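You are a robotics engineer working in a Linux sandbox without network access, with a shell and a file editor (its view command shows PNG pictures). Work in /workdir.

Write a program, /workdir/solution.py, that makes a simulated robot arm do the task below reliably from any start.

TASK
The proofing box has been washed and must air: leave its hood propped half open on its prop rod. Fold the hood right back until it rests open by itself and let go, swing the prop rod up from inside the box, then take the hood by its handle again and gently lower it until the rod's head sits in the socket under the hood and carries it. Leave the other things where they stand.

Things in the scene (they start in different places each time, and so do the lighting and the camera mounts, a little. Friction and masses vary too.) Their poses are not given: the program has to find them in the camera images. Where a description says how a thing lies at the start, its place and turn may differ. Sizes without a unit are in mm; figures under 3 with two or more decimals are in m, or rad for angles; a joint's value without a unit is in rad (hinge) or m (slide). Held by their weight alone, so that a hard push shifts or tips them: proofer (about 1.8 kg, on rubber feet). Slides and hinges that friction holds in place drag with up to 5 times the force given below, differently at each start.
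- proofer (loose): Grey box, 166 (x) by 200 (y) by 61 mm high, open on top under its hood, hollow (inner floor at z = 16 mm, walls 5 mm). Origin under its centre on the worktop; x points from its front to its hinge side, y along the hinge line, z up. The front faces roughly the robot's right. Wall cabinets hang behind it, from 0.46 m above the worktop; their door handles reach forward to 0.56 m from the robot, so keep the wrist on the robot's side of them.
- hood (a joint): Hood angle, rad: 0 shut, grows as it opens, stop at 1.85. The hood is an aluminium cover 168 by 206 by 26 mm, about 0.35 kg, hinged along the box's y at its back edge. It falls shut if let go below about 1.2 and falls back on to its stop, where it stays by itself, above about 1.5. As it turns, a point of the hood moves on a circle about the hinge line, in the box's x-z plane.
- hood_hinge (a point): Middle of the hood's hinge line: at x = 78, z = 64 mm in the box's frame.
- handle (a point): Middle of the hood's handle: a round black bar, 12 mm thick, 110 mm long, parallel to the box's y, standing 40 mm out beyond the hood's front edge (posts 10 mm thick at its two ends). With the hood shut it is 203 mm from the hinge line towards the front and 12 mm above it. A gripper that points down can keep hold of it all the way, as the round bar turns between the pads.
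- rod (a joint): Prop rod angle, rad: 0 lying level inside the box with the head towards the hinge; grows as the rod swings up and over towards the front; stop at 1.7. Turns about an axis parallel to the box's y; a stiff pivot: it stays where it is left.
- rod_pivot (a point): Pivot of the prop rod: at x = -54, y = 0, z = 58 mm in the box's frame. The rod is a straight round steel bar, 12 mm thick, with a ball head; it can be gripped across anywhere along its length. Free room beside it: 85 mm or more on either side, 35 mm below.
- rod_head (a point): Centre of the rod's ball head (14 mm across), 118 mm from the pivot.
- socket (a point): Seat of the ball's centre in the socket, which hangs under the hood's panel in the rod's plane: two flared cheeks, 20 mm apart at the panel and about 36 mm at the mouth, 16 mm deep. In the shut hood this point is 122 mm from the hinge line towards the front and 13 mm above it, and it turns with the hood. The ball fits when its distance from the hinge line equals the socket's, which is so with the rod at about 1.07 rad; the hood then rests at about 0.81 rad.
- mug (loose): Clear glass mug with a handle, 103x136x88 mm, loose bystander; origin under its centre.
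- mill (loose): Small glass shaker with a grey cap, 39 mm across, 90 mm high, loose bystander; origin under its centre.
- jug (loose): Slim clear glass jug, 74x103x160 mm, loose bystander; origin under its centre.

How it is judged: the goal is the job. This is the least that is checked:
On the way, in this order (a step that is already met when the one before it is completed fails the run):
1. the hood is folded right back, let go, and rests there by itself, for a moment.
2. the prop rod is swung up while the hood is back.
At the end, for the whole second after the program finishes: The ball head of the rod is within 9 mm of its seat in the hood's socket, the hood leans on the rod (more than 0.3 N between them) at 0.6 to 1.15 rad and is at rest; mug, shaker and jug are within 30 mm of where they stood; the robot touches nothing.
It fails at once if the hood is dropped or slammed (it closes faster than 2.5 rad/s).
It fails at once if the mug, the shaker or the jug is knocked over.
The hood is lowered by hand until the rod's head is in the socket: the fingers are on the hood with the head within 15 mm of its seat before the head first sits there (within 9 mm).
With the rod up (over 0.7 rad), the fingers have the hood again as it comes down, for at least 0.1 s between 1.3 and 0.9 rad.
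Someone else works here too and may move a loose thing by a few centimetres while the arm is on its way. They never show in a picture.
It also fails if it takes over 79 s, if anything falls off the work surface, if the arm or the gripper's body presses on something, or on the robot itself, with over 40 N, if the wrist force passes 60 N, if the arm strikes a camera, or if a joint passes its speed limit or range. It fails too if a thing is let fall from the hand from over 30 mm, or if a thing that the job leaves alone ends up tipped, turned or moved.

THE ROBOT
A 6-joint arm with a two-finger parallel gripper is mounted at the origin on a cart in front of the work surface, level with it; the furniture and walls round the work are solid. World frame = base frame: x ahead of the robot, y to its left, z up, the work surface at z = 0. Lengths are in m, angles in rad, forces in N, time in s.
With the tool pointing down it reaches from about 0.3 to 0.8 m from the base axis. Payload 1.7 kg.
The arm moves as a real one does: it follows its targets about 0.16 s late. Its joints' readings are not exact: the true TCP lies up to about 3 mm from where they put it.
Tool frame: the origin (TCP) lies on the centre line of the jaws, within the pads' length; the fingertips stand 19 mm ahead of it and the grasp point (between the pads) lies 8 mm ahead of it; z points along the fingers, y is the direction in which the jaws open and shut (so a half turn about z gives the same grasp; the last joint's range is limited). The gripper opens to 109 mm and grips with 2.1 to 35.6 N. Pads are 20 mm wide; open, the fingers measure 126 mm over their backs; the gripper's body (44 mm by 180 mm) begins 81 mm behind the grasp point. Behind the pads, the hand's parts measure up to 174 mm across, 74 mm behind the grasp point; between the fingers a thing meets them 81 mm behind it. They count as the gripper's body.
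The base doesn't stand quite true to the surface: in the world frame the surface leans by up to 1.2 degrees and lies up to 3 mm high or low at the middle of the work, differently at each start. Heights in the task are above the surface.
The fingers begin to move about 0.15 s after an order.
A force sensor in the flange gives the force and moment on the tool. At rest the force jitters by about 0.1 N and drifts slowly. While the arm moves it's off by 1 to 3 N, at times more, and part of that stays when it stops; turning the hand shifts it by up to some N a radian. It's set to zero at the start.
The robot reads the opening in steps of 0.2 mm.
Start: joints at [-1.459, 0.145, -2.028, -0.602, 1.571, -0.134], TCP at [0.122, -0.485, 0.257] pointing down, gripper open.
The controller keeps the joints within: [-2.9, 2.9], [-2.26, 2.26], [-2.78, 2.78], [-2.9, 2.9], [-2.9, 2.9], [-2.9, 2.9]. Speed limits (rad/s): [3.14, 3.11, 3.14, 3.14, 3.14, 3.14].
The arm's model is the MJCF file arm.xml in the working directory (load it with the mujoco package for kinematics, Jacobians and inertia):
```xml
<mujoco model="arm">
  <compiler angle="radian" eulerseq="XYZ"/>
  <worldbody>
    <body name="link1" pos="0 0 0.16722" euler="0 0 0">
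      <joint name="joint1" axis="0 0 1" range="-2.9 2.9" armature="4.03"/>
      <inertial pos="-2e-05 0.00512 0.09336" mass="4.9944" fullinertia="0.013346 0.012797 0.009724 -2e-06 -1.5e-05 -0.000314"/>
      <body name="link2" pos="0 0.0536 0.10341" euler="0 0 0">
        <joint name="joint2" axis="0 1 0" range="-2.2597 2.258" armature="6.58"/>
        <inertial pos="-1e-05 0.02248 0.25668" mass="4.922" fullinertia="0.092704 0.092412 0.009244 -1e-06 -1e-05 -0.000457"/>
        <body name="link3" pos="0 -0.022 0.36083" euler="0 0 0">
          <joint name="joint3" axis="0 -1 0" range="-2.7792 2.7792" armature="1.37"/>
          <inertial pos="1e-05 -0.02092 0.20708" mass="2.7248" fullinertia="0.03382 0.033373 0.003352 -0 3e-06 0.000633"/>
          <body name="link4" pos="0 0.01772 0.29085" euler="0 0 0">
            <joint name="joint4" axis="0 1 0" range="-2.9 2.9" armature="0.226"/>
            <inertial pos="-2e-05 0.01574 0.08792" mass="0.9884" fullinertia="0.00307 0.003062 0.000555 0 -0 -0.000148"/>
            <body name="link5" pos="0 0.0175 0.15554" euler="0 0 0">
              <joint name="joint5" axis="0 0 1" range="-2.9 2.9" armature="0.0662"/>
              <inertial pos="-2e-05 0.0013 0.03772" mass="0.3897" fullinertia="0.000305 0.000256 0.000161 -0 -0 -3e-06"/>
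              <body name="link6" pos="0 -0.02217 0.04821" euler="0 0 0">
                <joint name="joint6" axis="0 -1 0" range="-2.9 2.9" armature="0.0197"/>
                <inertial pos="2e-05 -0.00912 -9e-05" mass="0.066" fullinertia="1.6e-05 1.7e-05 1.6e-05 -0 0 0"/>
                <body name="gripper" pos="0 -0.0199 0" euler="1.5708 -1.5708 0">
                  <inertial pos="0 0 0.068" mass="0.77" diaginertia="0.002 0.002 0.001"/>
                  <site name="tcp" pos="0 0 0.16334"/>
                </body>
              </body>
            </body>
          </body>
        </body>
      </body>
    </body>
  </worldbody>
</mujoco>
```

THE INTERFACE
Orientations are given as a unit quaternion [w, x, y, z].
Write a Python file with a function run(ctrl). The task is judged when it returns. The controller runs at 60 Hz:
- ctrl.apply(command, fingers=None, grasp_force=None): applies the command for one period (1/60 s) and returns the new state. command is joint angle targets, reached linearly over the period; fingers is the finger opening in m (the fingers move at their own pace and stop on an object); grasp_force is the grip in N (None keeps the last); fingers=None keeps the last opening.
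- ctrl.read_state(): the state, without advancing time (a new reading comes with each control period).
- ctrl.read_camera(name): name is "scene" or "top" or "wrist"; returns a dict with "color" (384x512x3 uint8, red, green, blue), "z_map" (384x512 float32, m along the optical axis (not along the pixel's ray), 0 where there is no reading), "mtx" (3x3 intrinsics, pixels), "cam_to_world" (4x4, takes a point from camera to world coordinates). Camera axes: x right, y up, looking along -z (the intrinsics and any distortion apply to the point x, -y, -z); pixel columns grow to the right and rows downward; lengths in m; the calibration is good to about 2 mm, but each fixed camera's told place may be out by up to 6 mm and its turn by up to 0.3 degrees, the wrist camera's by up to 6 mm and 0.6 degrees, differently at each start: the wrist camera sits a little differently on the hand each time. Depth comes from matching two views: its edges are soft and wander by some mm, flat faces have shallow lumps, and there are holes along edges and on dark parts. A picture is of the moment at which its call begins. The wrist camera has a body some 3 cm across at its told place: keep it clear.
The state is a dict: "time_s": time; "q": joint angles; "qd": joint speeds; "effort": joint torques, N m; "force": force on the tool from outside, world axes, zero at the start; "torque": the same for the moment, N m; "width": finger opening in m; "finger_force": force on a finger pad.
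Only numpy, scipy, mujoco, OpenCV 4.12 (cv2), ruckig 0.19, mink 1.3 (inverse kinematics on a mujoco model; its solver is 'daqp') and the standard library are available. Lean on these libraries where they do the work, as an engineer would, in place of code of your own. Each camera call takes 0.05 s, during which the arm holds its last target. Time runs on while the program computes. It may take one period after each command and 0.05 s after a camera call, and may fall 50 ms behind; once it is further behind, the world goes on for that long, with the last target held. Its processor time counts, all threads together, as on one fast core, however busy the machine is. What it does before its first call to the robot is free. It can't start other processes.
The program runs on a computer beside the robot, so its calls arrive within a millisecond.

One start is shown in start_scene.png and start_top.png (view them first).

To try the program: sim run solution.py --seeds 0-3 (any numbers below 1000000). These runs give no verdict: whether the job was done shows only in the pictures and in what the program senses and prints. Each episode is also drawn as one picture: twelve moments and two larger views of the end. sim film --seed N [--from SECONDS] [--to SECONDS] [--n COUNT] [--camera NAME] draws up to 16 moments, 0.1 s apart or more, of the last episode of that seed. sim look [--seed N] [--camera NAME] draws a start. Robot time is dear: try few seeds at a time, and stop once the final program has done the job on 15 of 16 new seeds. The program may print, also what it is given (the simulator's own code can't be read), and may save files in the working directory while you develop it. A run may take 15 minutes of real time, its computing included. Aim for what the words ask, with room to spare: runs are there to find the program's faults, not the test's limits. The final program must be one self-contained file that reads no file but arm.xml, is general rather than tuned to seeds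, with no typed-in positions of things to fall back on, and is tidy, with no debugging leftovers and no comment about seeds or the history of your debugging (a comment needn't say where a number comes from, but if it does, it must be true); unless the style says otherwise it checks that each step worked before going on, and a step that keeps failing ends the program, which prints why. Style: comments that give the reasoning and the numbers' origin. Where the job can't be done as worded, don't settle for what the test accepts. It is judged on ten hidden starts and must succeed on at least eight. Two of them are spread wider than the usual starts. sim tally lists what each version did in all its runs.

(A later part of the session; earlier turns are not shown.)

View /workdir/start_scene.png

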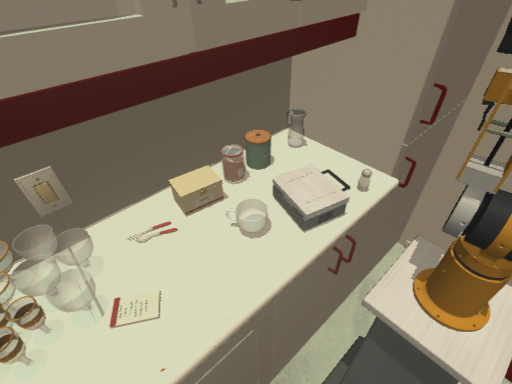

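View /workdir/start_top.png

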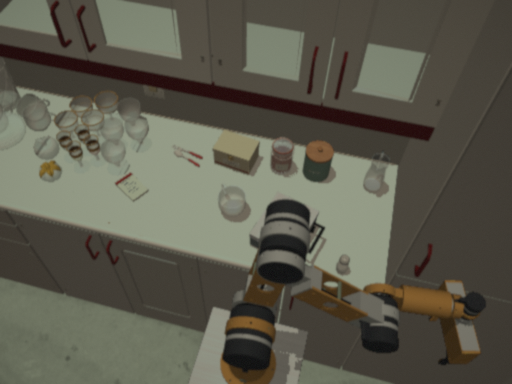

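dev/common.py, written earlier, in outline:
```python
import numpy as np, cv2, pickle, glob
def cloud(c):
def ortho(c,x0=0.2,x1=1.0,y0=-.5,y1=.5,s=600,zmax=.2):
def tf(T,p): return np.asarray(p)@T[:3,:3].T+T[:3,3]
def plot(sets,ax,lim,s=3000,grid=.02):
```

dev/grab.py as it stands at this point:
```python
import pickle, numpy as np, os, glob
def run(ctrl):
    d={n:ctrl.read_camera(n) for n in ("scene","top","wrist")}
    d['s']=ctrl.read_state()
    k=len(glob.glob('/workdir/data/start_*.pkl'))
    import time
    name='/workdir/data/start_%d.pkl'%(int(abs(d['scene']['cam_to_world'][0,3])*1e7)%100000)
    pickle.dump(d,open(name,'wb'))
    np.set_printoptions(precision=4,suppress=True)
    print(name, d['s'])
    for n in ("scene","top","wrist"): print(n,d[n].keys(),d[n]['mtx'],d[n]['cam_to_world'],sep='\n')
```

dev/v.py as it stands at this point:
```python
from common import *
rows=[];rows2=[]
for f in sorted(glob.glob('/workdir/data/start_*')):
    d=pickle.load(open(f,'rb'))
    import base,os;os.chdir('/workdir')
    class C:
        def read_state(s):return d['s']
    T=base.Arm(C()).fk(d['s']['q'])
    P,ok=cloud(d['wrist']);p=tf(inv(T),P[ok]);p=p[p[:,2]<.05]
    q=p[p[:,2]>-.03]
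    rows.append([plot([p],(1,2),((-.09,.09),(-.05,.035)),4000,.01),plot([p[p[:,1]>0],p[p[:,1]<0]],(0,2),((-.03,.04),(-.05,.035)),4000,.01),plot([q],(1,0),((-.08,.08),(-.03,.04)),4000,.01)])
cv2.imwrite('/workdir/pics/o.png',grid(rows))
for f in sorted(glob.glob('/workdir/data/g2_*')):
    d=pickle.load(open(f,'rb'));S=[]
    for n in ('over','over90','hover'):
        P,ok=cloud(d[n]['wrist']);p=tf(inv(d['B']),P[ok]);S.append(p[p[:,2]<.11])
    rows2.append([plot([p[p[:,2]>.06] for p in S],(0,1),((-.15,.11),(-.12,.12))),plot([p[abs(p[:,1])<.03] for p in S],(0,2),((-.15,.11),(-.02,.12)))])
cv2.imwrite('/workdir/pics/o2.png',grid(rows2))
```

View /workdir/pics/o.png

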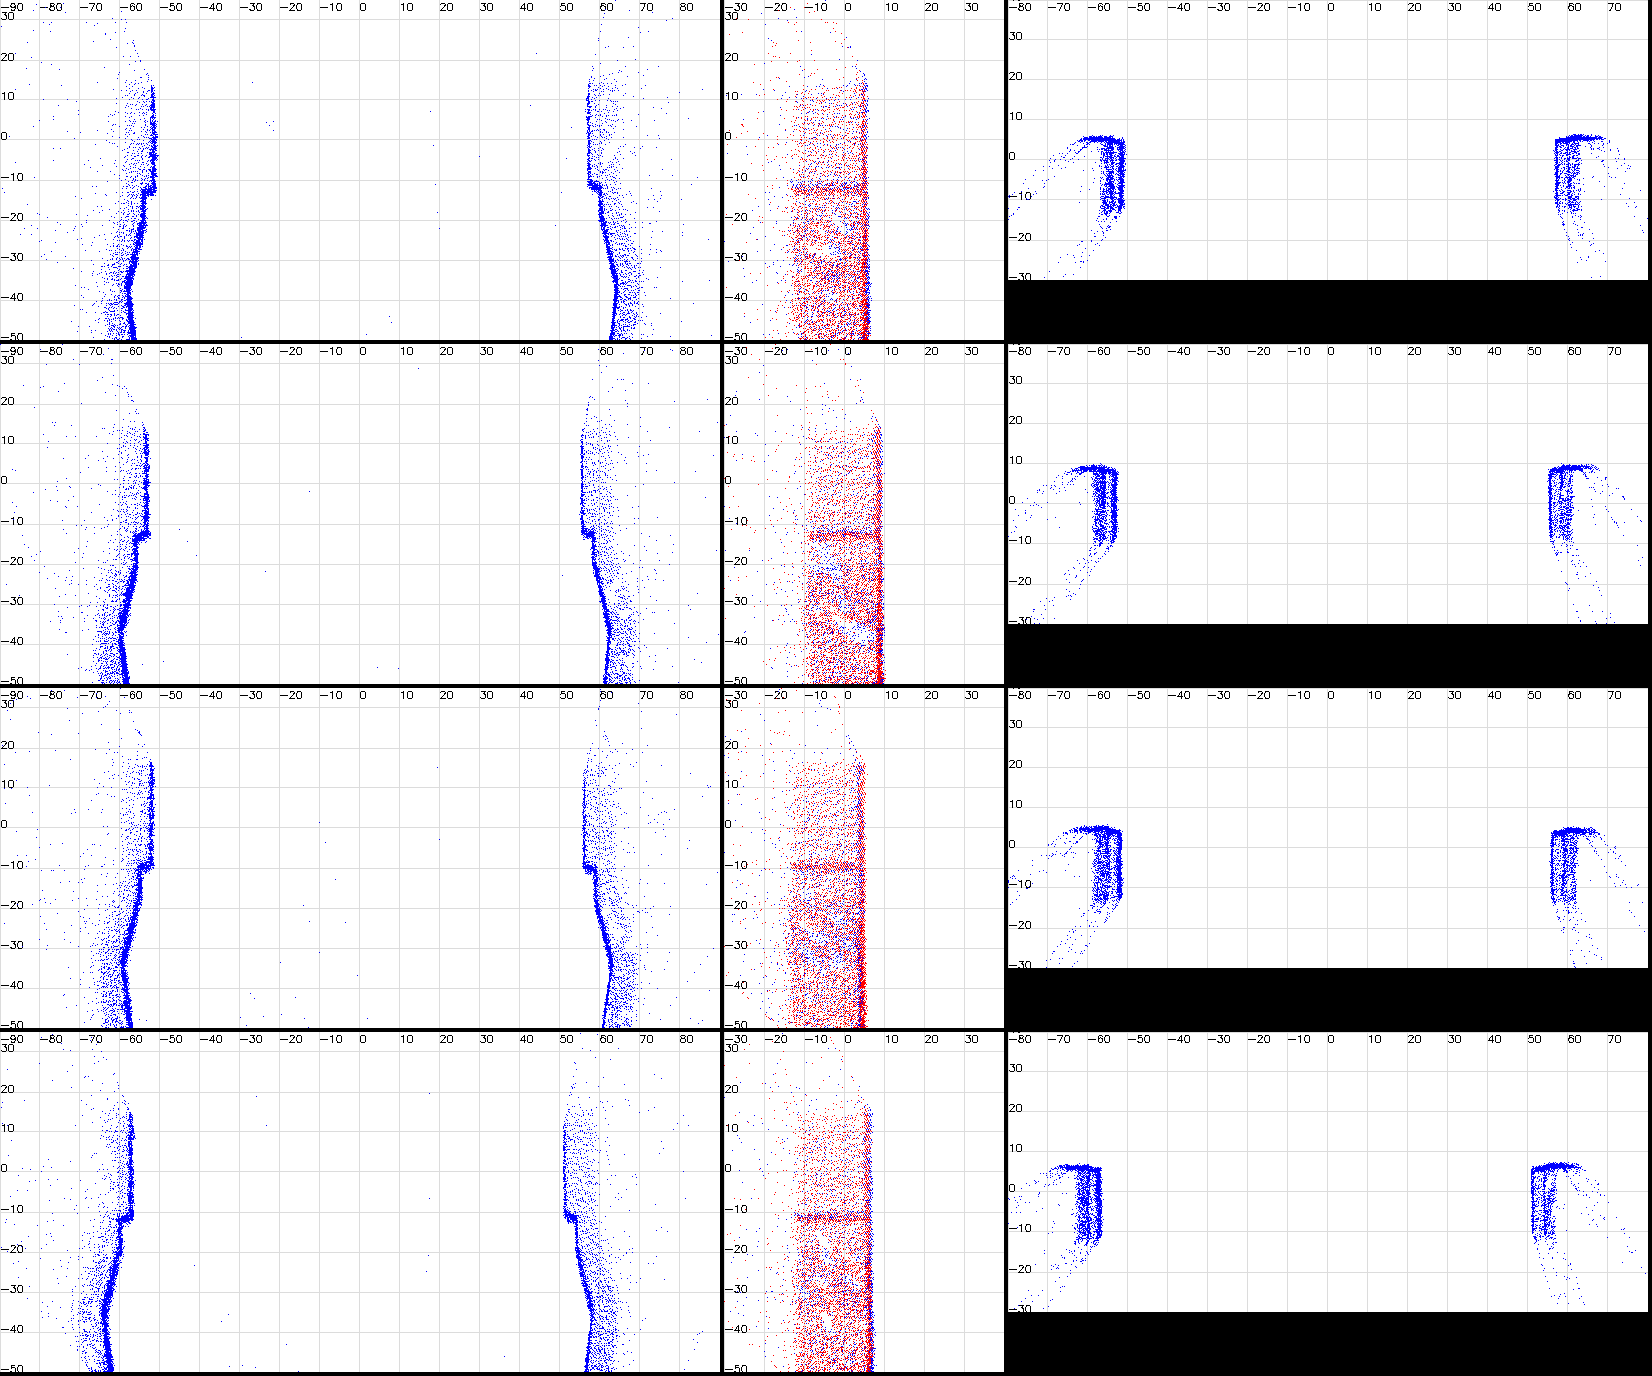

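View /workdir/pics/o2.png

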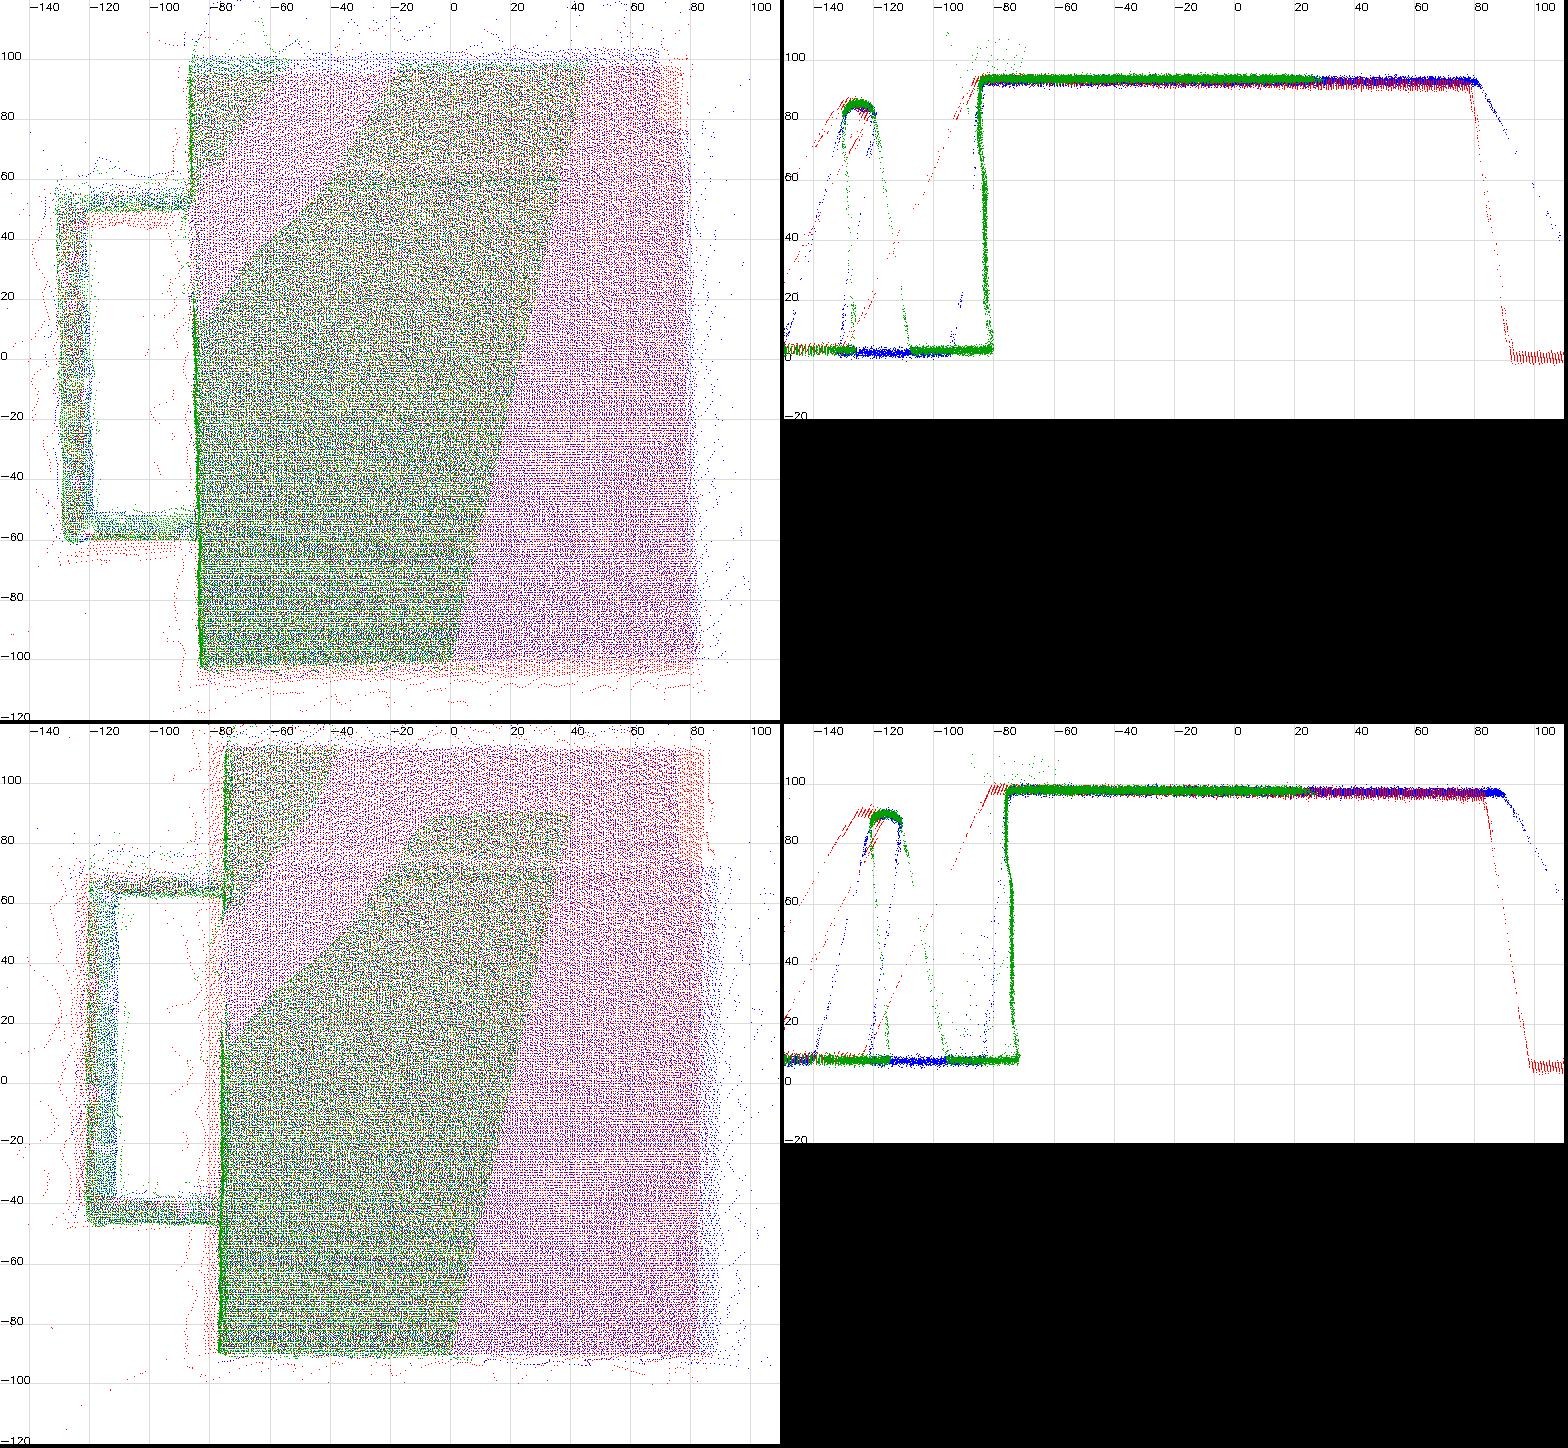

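```bash
cd /workdir; cat > solution.py <<'E'
import cv2
import mink
import mujoco
import numpy as np
import ruckig
from scipy.optimize import least_squares
from scipy.spatial.transform import Rotation

DT = 1 / 60
SETTLE = 0.4

HINGE = np.array([0.078, 0.0, 0.064])
HANDLE = np.array([-0.203, 0.0, 0.012])
SOCKET = np.array([-0.122, 0.0, 0.013])
PIVOT = np.array([-0.054, 0.0, 0.058])
ROD_LENGTH = 0.118
HOOD_TOP = 0.090
HOOD_STOP = 1.85
PAD_SIDE = 0.0095
PAD_HEEL = -0.009
HOLD = 0.004
DOWN = np.array([[0.0, -1, 0], [-1, 0, 0], [0, 0, -1]])


class Failure(Exception):
    pass


def pose(R=np.eye(3), p=(0, 0, 0)):
    T = np.eye(4)
    T[:3, :3], T[:3, 3] = R, p
    return T


def turn(axis, angle):
    return Rotation.from_euler(axis, angle).as_matrix()


def carry(T, points):
    return points @ T[:3, :3].T + T[:3, 3]


def into(T, points):
    return (points - T[:3, 3]) @ T[:3, :3]


def hood_frame(angle):
    return pose(turn("y", angle), HINGE)


def rod_frame(angle):
    return pose(turn("y", -angle), PIVOT)


def block(p, centre, size):
    d = np.abs(p - centre) - np.divide(size, 2)
    return np.linalg.norm(np.maximum(d, 0), axis=-1) + np.minimum(d.max(axis=-1), 0)


def bar(p, a, b, radius):
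    p, ab = p - a, np.subtract(b, a)
    along = np.clip(p @ ab / (ab @ ab), 0, 1)
    return np.linalg.norm(p - along[..., None] * ab, axis=-1) - radius


def body_distance(p):
    return np.maximum(block(p, (0, 0, 0.033), (0.166, 0.200, 0.056)),
                      -block(p, (0, 0, 0.066), (0.156, 0.190, 0.100)))


def hood_distance(p, angle):
    p = into(hood_frame(angle), p)
    p[..., 1] = np.abs(p[..., 1])
    shell = np.maximum(block(p, (-0.079, 0, 0.013), (0.168, 0.206, 0.026)),
                       -block(p, (-0.079, 0, 0.0), (0.162, 0.200, 0.046)))
    grip = bar(p, HANDLE, HANDLE + (0, 0.055, 0), 0.006)
    post = bar(p, HANDLE + (0, 0.055, 0), HANDLE + (0.04, 0.055, 0), 0.005)
    return np.minimum(shell, np.minimum(grip, post))


def cloud(frame, stride):
    z, K = frame["z_map"], frame["mtx"]
    near = np.ones((3, 3), np.uint8)
    filled = np.where(z > 0, z, 10).astype(np.float32)
    smooth = (z > 0) & (cv2.dilate(z, near) - cv2.erode(filled, near) < 0.04 * z)
    v, u = np.nonzero(smooth[::stride, ::stride])
    v, u = v * stride, u * stride
    rays = np.c_[(u - K[0, 2]) / K[0, 0], (K[1, 2] - v) / K[1, 1], -np.ones(len(u))]
    return carry(frame["cam_to_world"], rays * z[v, u, None])


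def find_worktop(points):
    p = points[(np.abs(points[:, 2]) < 0.03) & (points[:, 0] > 0.25) & (np.hypot(*points[:, :2].T) < 0.9)]
    A, plane = np.c_[p[:, :2], np.ones(len(p))], np.zeros(3)
    for tolerance in (0.03, 0.012, 0.006, 0.004):
        on = np.abs(p[:, 2] - A @ plane) < tolerance
        plane = np.linalg.lstsq(A[on], p[on, 2], rcond=None)[0]
    lean = Rotation.align_vectors([[-plane[0], -plane[1], 1]], [[0, 0, 1]])[0]
    return pose(lean.as_matrix(), (0, 0, plane[2]))


def find_shut_box(points, worktop):
    cell, reach = 0.004, 0.9
    p = into(worktop, points)
    p = p[(np.abs(p[:, 2] - HOOD_TOP) < 0.008) & (np.hypot(*p[:, :2].T) < reach), :2]
    plan = np.zeros((int(2 * reach / cell) + 1,) * 2, np.uint8)
    plan[tuple(np.round((p + reach) / cell).astype(int).T)] = 1
    plan = cv2.morphologyEx(plan, cv2.MORPH_CLOSE, np.ones((3, 3), np.uint8))
    plan = cv2.morphologyEx(plan, cv2.MORPH_OPEN, cv2.getStructuringElement(cv2.MORPH_ELLIPSE, (9, 9)))
    count, labels = cv2.connectedComponents(plan)
    for label in range(1, count):
        centre, sides, degrees = cv2.minAreaRect(np.argwhere(labels == label).astype(np.float32))
        if np.abs(np.sort(sides) * cell - (0.168, 0.206)).max() < 0.025:
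            yaw = np.radians(degrees + 90 * (sides[0] > sides[1])) % np.pi
            return worktop @ pose(turn("z", yaw), np.r_[np.multiply(centre, cell) - reach, 0])
    raise Failure("no shut proofing box in view")


def fit_box(points, box, hood, free_hood):
    p = into(box, points)
    p = p[(np.abs(p[:, 1]) < 0.13) & (np.abs(p[:, 0]) < 0.19) & (p[:, 2] > 0.01)]
    p = p[np.abs(np.minimum(body_distance(p), hood_distance(p, hood))) < 0.02]
    p = p[:: len(p) // 4000 + 1]

    def misfit(x):
        q = into(pose(turn("z", x[3]), x[:3]), p)
        return np.minimum(body_distance(q), hood_distance(q, hood + free_hood * x[4]))

    x = np.zeros(5)
    for scale in (0.004, 0.001):
        x = least_squares(misfit, x, loss="cauchy", f_scale=scale, x_scale=[1, 1, 1, 10, 10], max_nfev=12, ftol=1e-4).x
    print("fit", len(p), x, np.mean(np.abs(misfit(x)) < 0.002))
    return box @ pose(turn("z", x[3]), x[:3]), hood + free_hood * x[4]


def camera_offset(points, width):
    x, y, z = points[(np.abs(points) < (0.02, width / 2 + 0.016, 0.025)).all(axis=1)].T
    tips = (z > -0.003) & (z < 0.010)
    dx = np.percentile(x[tips], 85)
    inner = (x < dx - 0.003) & (x > dx - 0.014)
    dy = (np.median(y[tips & inner & (y > 0)]) + np.median(y[tips & inner & (y < 0)])) / 2
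    behind = np.abs(y - dy) - np.median(np.abs(y - dy)[tips & inner])
    dx = np.median(x[tips & (behind > 0.0015) & (behind < 0.006)])
    dz = np.median(z[inner & (behind > 0.0008) & (behind < 0.002) & (z < 0)])
    return np.array([dx - PAD_SIDE, dy, dz - PAD_HEEL])


def profile(start, goal, speed, acceleration):
    start, goal = np.atleast_1d(start), np.atleast_1d(goal)
    n = len(start)
    job = ruckig.InputParameter(n)
    job.current_position, job.target_position = list(start), list(goal)
    job.max_velocity, job.max_acceleration, job.max_jerk = [speed] * n, [acceleration] * n, [8 * acceleration] * n
    job.synchronization = ruckig.Synchronization.Phase
    trajectory = ruckig.Trajectory(n)
    ruckig.Ruckig(n).calculate(job, trajectory)
    for t in np.arange(DT, trajectory.duration + DT, DT):
        yield np.array(trajectory.at_time(min(t, trajectory.duration))[0])


class Arm:
    def __init__(self, ctrl):
        model = mujoco.MjModel.from_xml_path("arm.xml")
        self.config = mink.Configuration(model)
        self.task = mink.FrameTask("tcp", "site", position_cost=1.0, orientation_cost=0.3, lm_damping=1e-3)
        self.limits = [mink.ConfigurationLimit(model)]
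        self.ctrl = ctrl
        self.state = ctrl.read_state()
        self.target = np.array(self.state["q"])
        self.camera_error = np.zeros(3)

    def fk(self, q):
        self.config.update(q)
        return self.config.get_transform_frame_to_world("tcp", "site").as_matrix()

    def ik(self, T):
        self.config.update(self.target)
        self.task.set_target(mink.SE3.from_matrix(T))
        for _ in range(50):
            if np.abs(self.task.compute_error(self.config)).max() < 2e-5:
                return self.config.q.copy()
            step = mink.solve_ik(self.config, [self.task], 1.0, "daqp", 1e-6, limits=self.limits)
            self.config.integrate_inplace(step, 1.0)
        raise Failure("pose out of reach")

    def tick(self, q=None, **fingers):
        if q is not None:
            self.target = q
        self.state = self.ctrl.apply(self.target, **fingers)

    def wait(self, seconds):
        for _ in range(round(seconds / DT)):
            self.tick()

    def line(self, goal, speed=0.3, acceleration=0.8):
        start = self.fk(self.target)
        shift = goal[:3, 3] - start[:3, 3]
        twist = Rotation.from_matrix(goal[:3, :3] @ start[:3, :3].T).as_rotvec()
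        length = max(np.linalg.norm(shift), 0.2 * np.linalg.norm(twist), 1e-6)
        for (s,) in profile(0.0, length, speed, acceleration):
            s /= length
            self.tick(self.ik(pose(Rotation.from_rotvec(s * twist).as_matrix() @ start[:3, :3], start[:3, 3] + s * shift)))

    def fingers(self, width, force=None):
        self.tick(fingers=width, grasp_force=force)
        self.wait(0.3)
        while True:
            before = self.state["width"]
            self.wait(0.15)
            if abs(self.state["width"] - before) < 0.0005:
                return before

    def look(self):
        self.wait(SETTLE)
        tool = self.fk(self.state["q"])
        p = into(tool, cloud(self.ctrl.read_camera("wrist"), 2)) - self.camera_error
        hand = (np.abs(p[:, 0]) < 0.016) & (p[:, 2] < 0.024) & (np.abs(p[:, 1]) > self.state["width"] / 2 - 0.002) & (np.abs(p[:, 1]) < self.state["width"] / 2 + 0.018) | (p[:, 2] < -0.04)
        return carry(tool, p[~hand])


def run(ctrl):
    np.set_printoptions(precision=4, suppress=True)
    arm = Arm(ctrl)
    scene = cloud(ctrl.read_camera("scene"), 1)
    worktop = find_worktop(scene[::7])
    box = find_shut_box(scene, worktop)
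    arm.camera_error = camera_offset(into(arm.fk(arm.target), cloud(ctrl.read_camera("wrist"), 1)), arm.state["width"])
    print("cam", arm.camera_error, box[:3, 3])
    T = arm.fk(arm.target)
    T[:2, 3] *= 0.34 / np.linalg.norm(T[:2, 3])
    arm.line(T)
    q = arm.target.copy()
    q[0] = np.arctan2(box[1, 3], box[0, 3]) - 0.2
    for x in profile(arm.target, q, 1.2, 2.0):
        arm.tick(x)
    arm.line(box @ pose(DOWN, (-0.05, 0.02, 0.22)))
    arm.tick(fingers=0.04)
    box, _ = fit_box(arm.look(), box, 0.0, False)
    at = lambda a, up=0.0: box @ pose(DOWN, carry(hood_frame(a), HANDLE) + (0, 0, HOLD + up))
    arm.line(at(0, 0.05))
    box, _ = fit_box(arm.look(), box, 0.0, False)
    arm.line(at(0), 0.1)
    box, _ = fit_box(arm.look(), box, 0.0, False)
    arm.line(at(0), 0.1)
    print(arm.fingers(0.0, 10), arm.state["time_s"])
    arm.look()
    for (a,) in profile(0.0, 1.83, 0.45, 0.8):
        arm.tick(arm.ik(at(a)))
    arm.look()
    print(arm.fingers(0.04), arm.state["time_s"])
    arm.line(at(1.85, 0.04), 0.1)
    arm.look()
    arm.line(box @ pose(DOWN, (0.0, 0, 0.29)))
    arm.look()
    arm.line(box @ pose(DOWN @ turn("z", np.pi / 2), (-0.0, 0, 0.24)))
    arm.look()
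    arm.line(box @ pose(DOWN @ turn("z", np.pi / 2), (0.02, 0, 0.13)))
    arm.look()
    ctrl.box = box
E
cat > dev/tail.py <<'E'


import pickle as _pk
_run = run
class _Rec:
    def __init__(s, c): s.c=c; s.log=[]; s.frames=[]; s.box=None; s.marks=[]
    def apply(s, q, **k):
        st=s.c.apply(q, **k); s.log.append((st, np.array(q))); return st
    def read_state(s): return s.c.read_state()
    def read_camera(s, n):
        st=s.c.read_state(); f=s.c.read_camera(n); s.frames.append((n, st, f)); return f
def run(ctrl):
    r=_Rec(ctrl)
    try: _run(r)
    finally:
        r.read_camera('scene')
        key=int(abs(r.frames[-1][2]['cam_to_world'][0,3])*1e7)%100000
        print('key',key)
        _pk.dump(dict(log=r.log,frames=r.frames,box=r.box),open('/workdir/data/run_%d.pkl'%key,'wb'))
E
cat > dev/go.sh <<'E'
cd /workdir; cat solution.py dev/tail.py > dev/rec.py; sim run dev/rec.py --seeds $1
E
cat > dev/t.py <<'E'
from common import *
import sys,os,time;sys.path.insert(0,'/workdir');os.chdir('/workdir')
import solution as S
class C:
    def __init__(s,st):s.st=st
    def read_state(s):return s.st
for f in sorted(glob.glob('/workdir/data/start_*')):
    d=pickle.load(open(f,'rb'));a=S.Arm(C(d['s']))
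    sc=S.cloud(d['scene'],1);W=S.find_worktop(sc[::7]);B=S.find_shut_box(sc,W)
    t=time.time();S.fit_box(sc,B,0,False);print(time.time()-t)
    print(S.camera_offset(S.into(a.fk(a.target),S.cloud(d['wrist'],1)),d['s']['width']),B[:3,3],W[:3,2])
E
cd dev; python t.py
```

```text
fit 3175 [ 0.0006 -0.001   0.0011 -0.0403  0.    ] 0.9565354330708662
0.4645543098449707
[-0.0043  0.0028 -0.0033] [ 0.4488 -0.0247 -0.0004] [ 0.0039 -0.0163  0.9999]
fit 3810 [-0.0018 -0.0022  0.0017  0.0072  0.    ] 0.973753280839895
0.6170718669891357
[-0.0006  0.0011 -0.0038] [ 0.4707  0.1629 -0.0051] [-0.0225 -0.0031  0.9997]
fit 3325 [-0.0014 -0.0022  0.0016 -0.0219  0.    ] 0.9542857142857143
0.5935022830963135
[-0.0052  0.0019 -0.0008] [ 0.467   0.0957 -0.0082] [-0.0055 -0.0188  0.9998]
fit 3252 [ 0.0022 -0.002   0.0017 -0.0017  0.    ] 0.949569495694957
0.5176661014556885
[-0.0034 -0.0031 -0.0027] [ 0.4844  0.0777 -0.0046] [ 0.0156 -0.0025  0.9999]
```

```bash
cd /workdir; sed -i 's|len(p) // 4000|len(p) // 2000|' solution.py; bash dev/go.sh 0
```

```text
seed 0: ran (21.08 s)
  peaks (forces smoothed over 0.04 s; joint_speed as a share of its limit): {'wrist_N': 20.42, 'joint_speed': 0.47}
  printed:
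    cam [-0.0045  0.0028 -0.0034] [ 0.45   -0.026  -0.0003]
    fit 1887 [ 0.004  -0.0042 -0.0002  0.0079  0.    ] 0.9888712241653418
    fit 1721 [0.0001 0.0007 0.0008 0.0123 0.    ] 0.9866356769320163
    fit 1991 [-0.0002  0.0001  0.0001  0.0004  0.    ] 0.9859367152184831
    0.011573 7.5667
    0.039609 13.85
    key 37352
seed 0 drawn, picture: /workdir/pics/film_7_0.png
1 run
```

```bash
cd /workdir/dev; cat >> common.py <<'E'
import sys,os;sys.path.insert(0,'/workdir');os.chdir('/workdir')
import solution as S
class C:
    def __init__(s,st):s.st=st
    def read_state(s):return s.st
def load(k):
    d=pickle.load(open('/workdir/data/run_%s.pkl'%k,'rb'));d['arm']=S.Arm(C(d['log'][0][0]));return d
def chart(t,Y,lo,hi,step,W=1600,H=300,title=''):
    im=np.full((H,W,3),255,np.uint8);X=lambda t_:((t_-t[0])/(t[-1]-t[0])*(W-1));V=lambda y:((hi-y)/(hi-lo)*(H-1))
    for g in np.arange(np.ceil(t[0]),t[-1]): cv2.line(im,(int(X(g)),0),(int(X(g)),H),(225,)*3);cv2.putText(im,'%d'%g,(int(X(g)),H-3),0,.35,(0,0,0))
    for g in np.arange(np.ceil(lo/step)*step,hi,step): cv2.line(im,(0,int(V(g))),(W,int(V(g))),(225,)*3);cv2.putText(im,'%.3g'%g,(0,int(V(g))),0,.35,(0,0,0))
    for y,c in zip(np.array(Y).T,[(0,0,255),(0,160,0),(255,0,0),(0,0,0)]): cv2.polylines(im,[np.c_[X(t),V(y)].astype(np.int32)],False,c)
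    cv2.putText(im,title,(60,14),0,.5,(0,0,0));return im
def trace(d,t0=0,t1=99,F=15):
    L=[l for l in d['log'] if t0<=l[0]['time_s']<=t1];B=d['box'];t=np.array([l[0]['time_s'] for l in L])
    f=np.array([l[0]['force'] for l in L])@B[:3,:3];f-=f[:5].mean(0)
    p=np.array([S.into(B,d['arm'].fk(l[0]['q'])[:3,3]) for l in L])
    w=np.array([[l[0]['width']*1000,l[0]['finger_force']] for l in L])
    return np.vstack([chart(t,f,-F,F,F/5,H=400,title='force box frame'),chart(t,p,-.15,.3,.05,title='tcp'),chart(t,w,0,45,5,H=200,title='width, grip')])
def views(d,idx=None):
    fr=[f for f in d['frames']];ims=[]
    for i,(n,st,c) in enumerate(fr):
        if idx is not None and i not in idx: continue
        im=c['color'][...,::-1].copy();cv2.putText(im,'%d %.1f'%(i,st['time_s']),(5,20),0,.6,(0,255,255));ims.append(im)
    return grid([ims[i:i+4] for i in range(0,len(ims),4)])
E
cat > v.py <<'E'
from common import *
d=load(37352)
cv2.imwrite('pics/o.png',trace(d,6,15));cv2.imwrite('pics/o2.png',views(d,range(4,12)))
E
python v.py
```

View /workdir/pics/o.png

View /workdir/pics/o2.png

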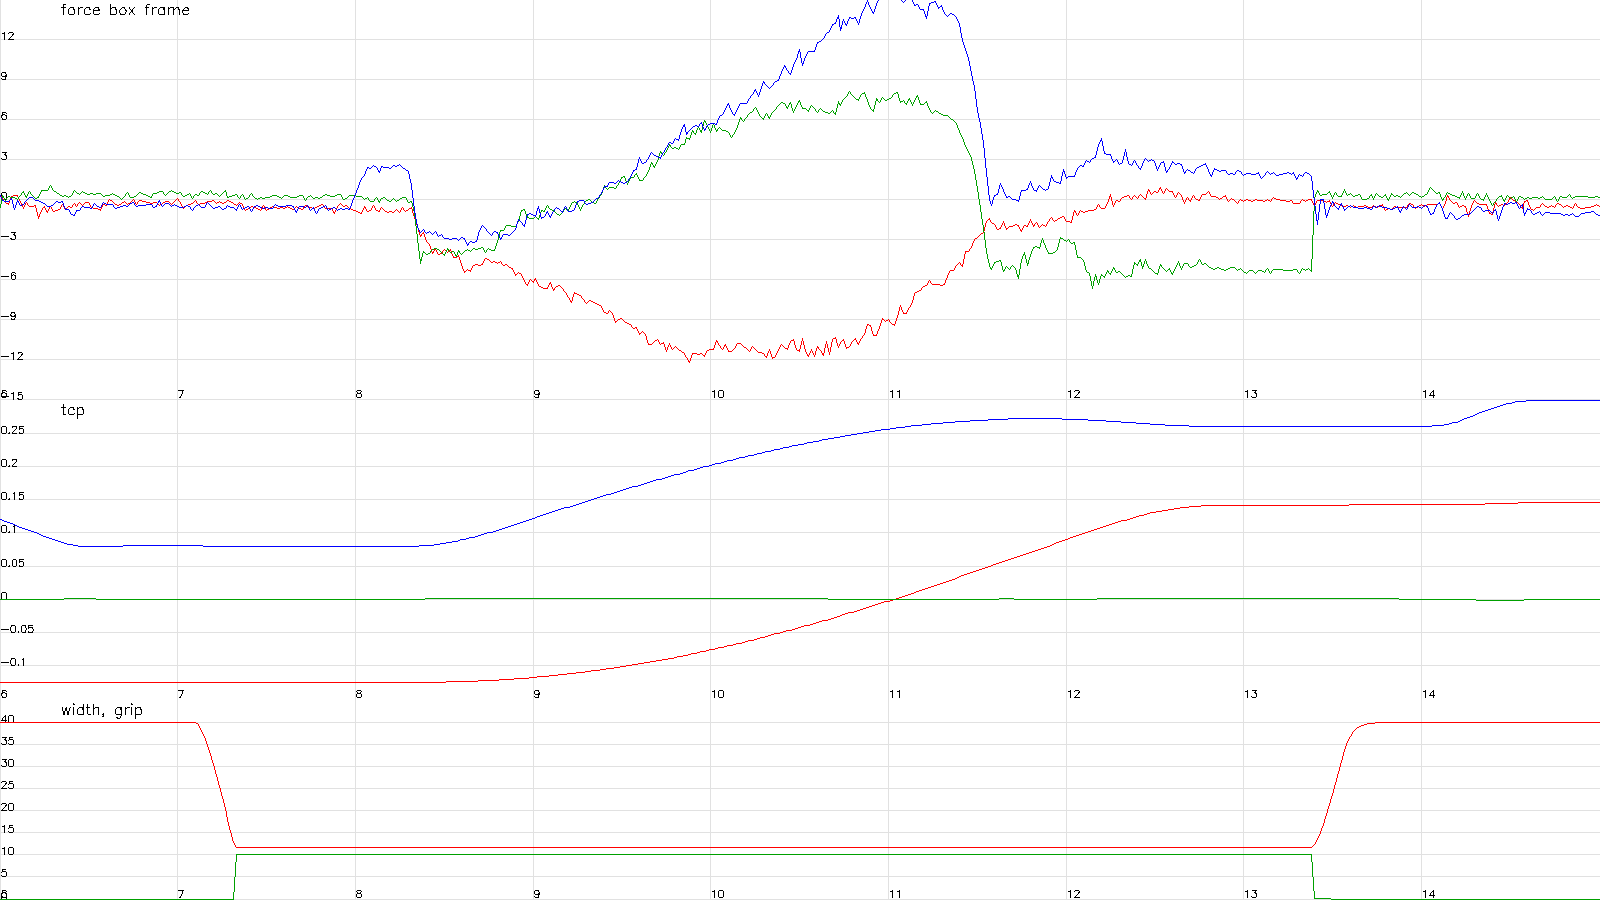

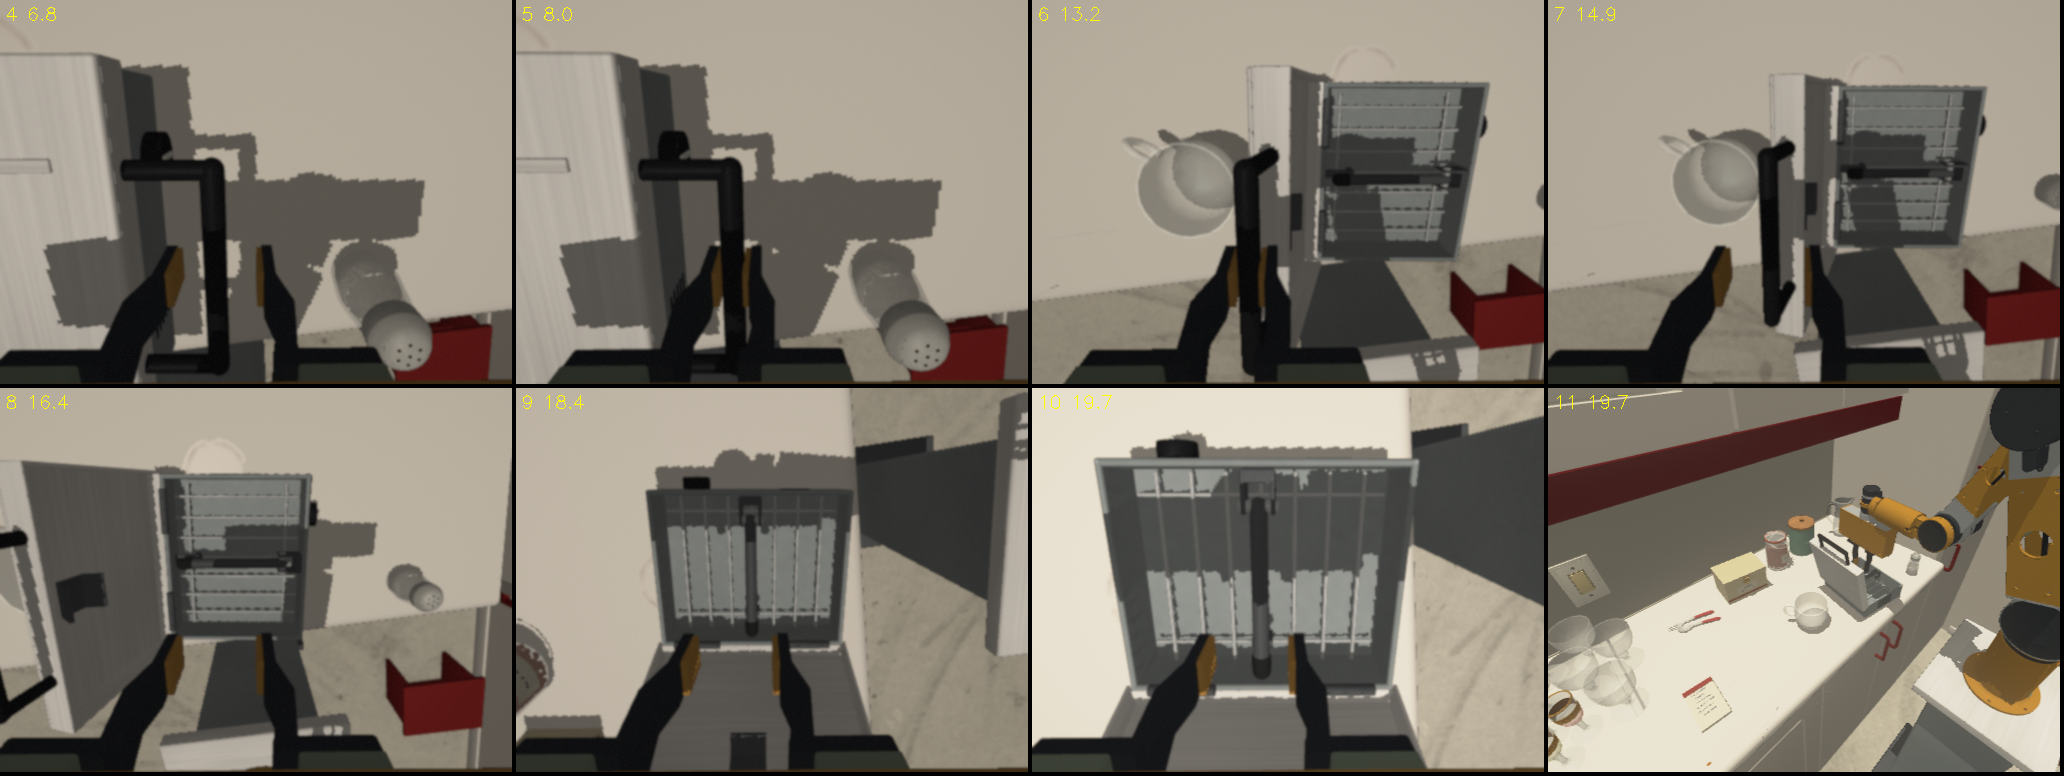

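```bash
cd /workdir/dev; cat >> common.py <<'E'
def wpts(d,i,stride=1):
    a=d['arm'];n,st,c=d['frames'][i]
    if not a.camera_error.any():
        _,s0,c0=[f for f in d['frames'] if f[0]=='wrist'][0];a.camera_error=S.camera_offset(S.into(a.fk(s0['q']),S.cloud(c0,1)),s0['width'])
    T=a.fk(st['q']);p=S.into(T,S.cloud(c,stride))-a.camera_error;w=st['width']
    hand=(np.abs(p[:, 0]) < 0.016) & (p[:, 2] < 0.024) & (np.abs(p[:, 1]) > w / 2 - 0.002) & (np.abs(p[:, 1]) < w / 2 + 0.018) | (p[:, 2] < -0.04)
    return S.carry(T,p[~hand])
E
cat > v.py <<'E'
from common import *
d=load(37352);B=d['box'];P=[S.into(B,wpts(d,i)) for i in (7,8,9,10)]
for i in (6,7,8,9,10): print(i,S.fit_box(wpts(d,i,2),B,1.85,True)[1])
cv2.imwrite('pics/o.png',grid([[plot([p[abs(p[:,1])<.004] for p in P],(0,2),((-.1,.17),(-.01,.28))),plot([p[(abs(p[:,1])>.02)&(abs(p[:,1])<.07)] for p in P],(0,2),((-.1,.17),(-.01,.28)))],[plot([p[(p[:,2]>.03)&(p[:,2]<.08)] for p in P],(0,1),((-.1,.17),(-.12,.12))),plot([p[abs(p[:,0])<.03] for p in P],(1,2),((-.12,.12),(-.01,.1)))]]))
E
python v.py
```

View /workdir/pics/o.png

```text
fit 1946 [ 0.0001  0.0018 -0.0015 -0.0005 -0.0219] 0.8658787255909558
6 1.8280857442362826
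fit 1614 [ 0.0001  0.0022 -0.0015 -0.0026  0.0044] 0.8550185873605948
7 1.854438623195077
fit 1869 [ 0.0004  0.0023 -0.001  -0.0007 -0.0001] 0.8929909042268592
8 1.8499424101971025
fit 1795 [-0.0006 -0.0001 -0.001  -0.0024  0.0022] 0.8540389972144847
9 1.852243359316744
fit 1912 [-0.0003  0.0006 -0.0006 -0.0014 -0.0055] 0.8755230125523012
10 1.8445266827063187
```

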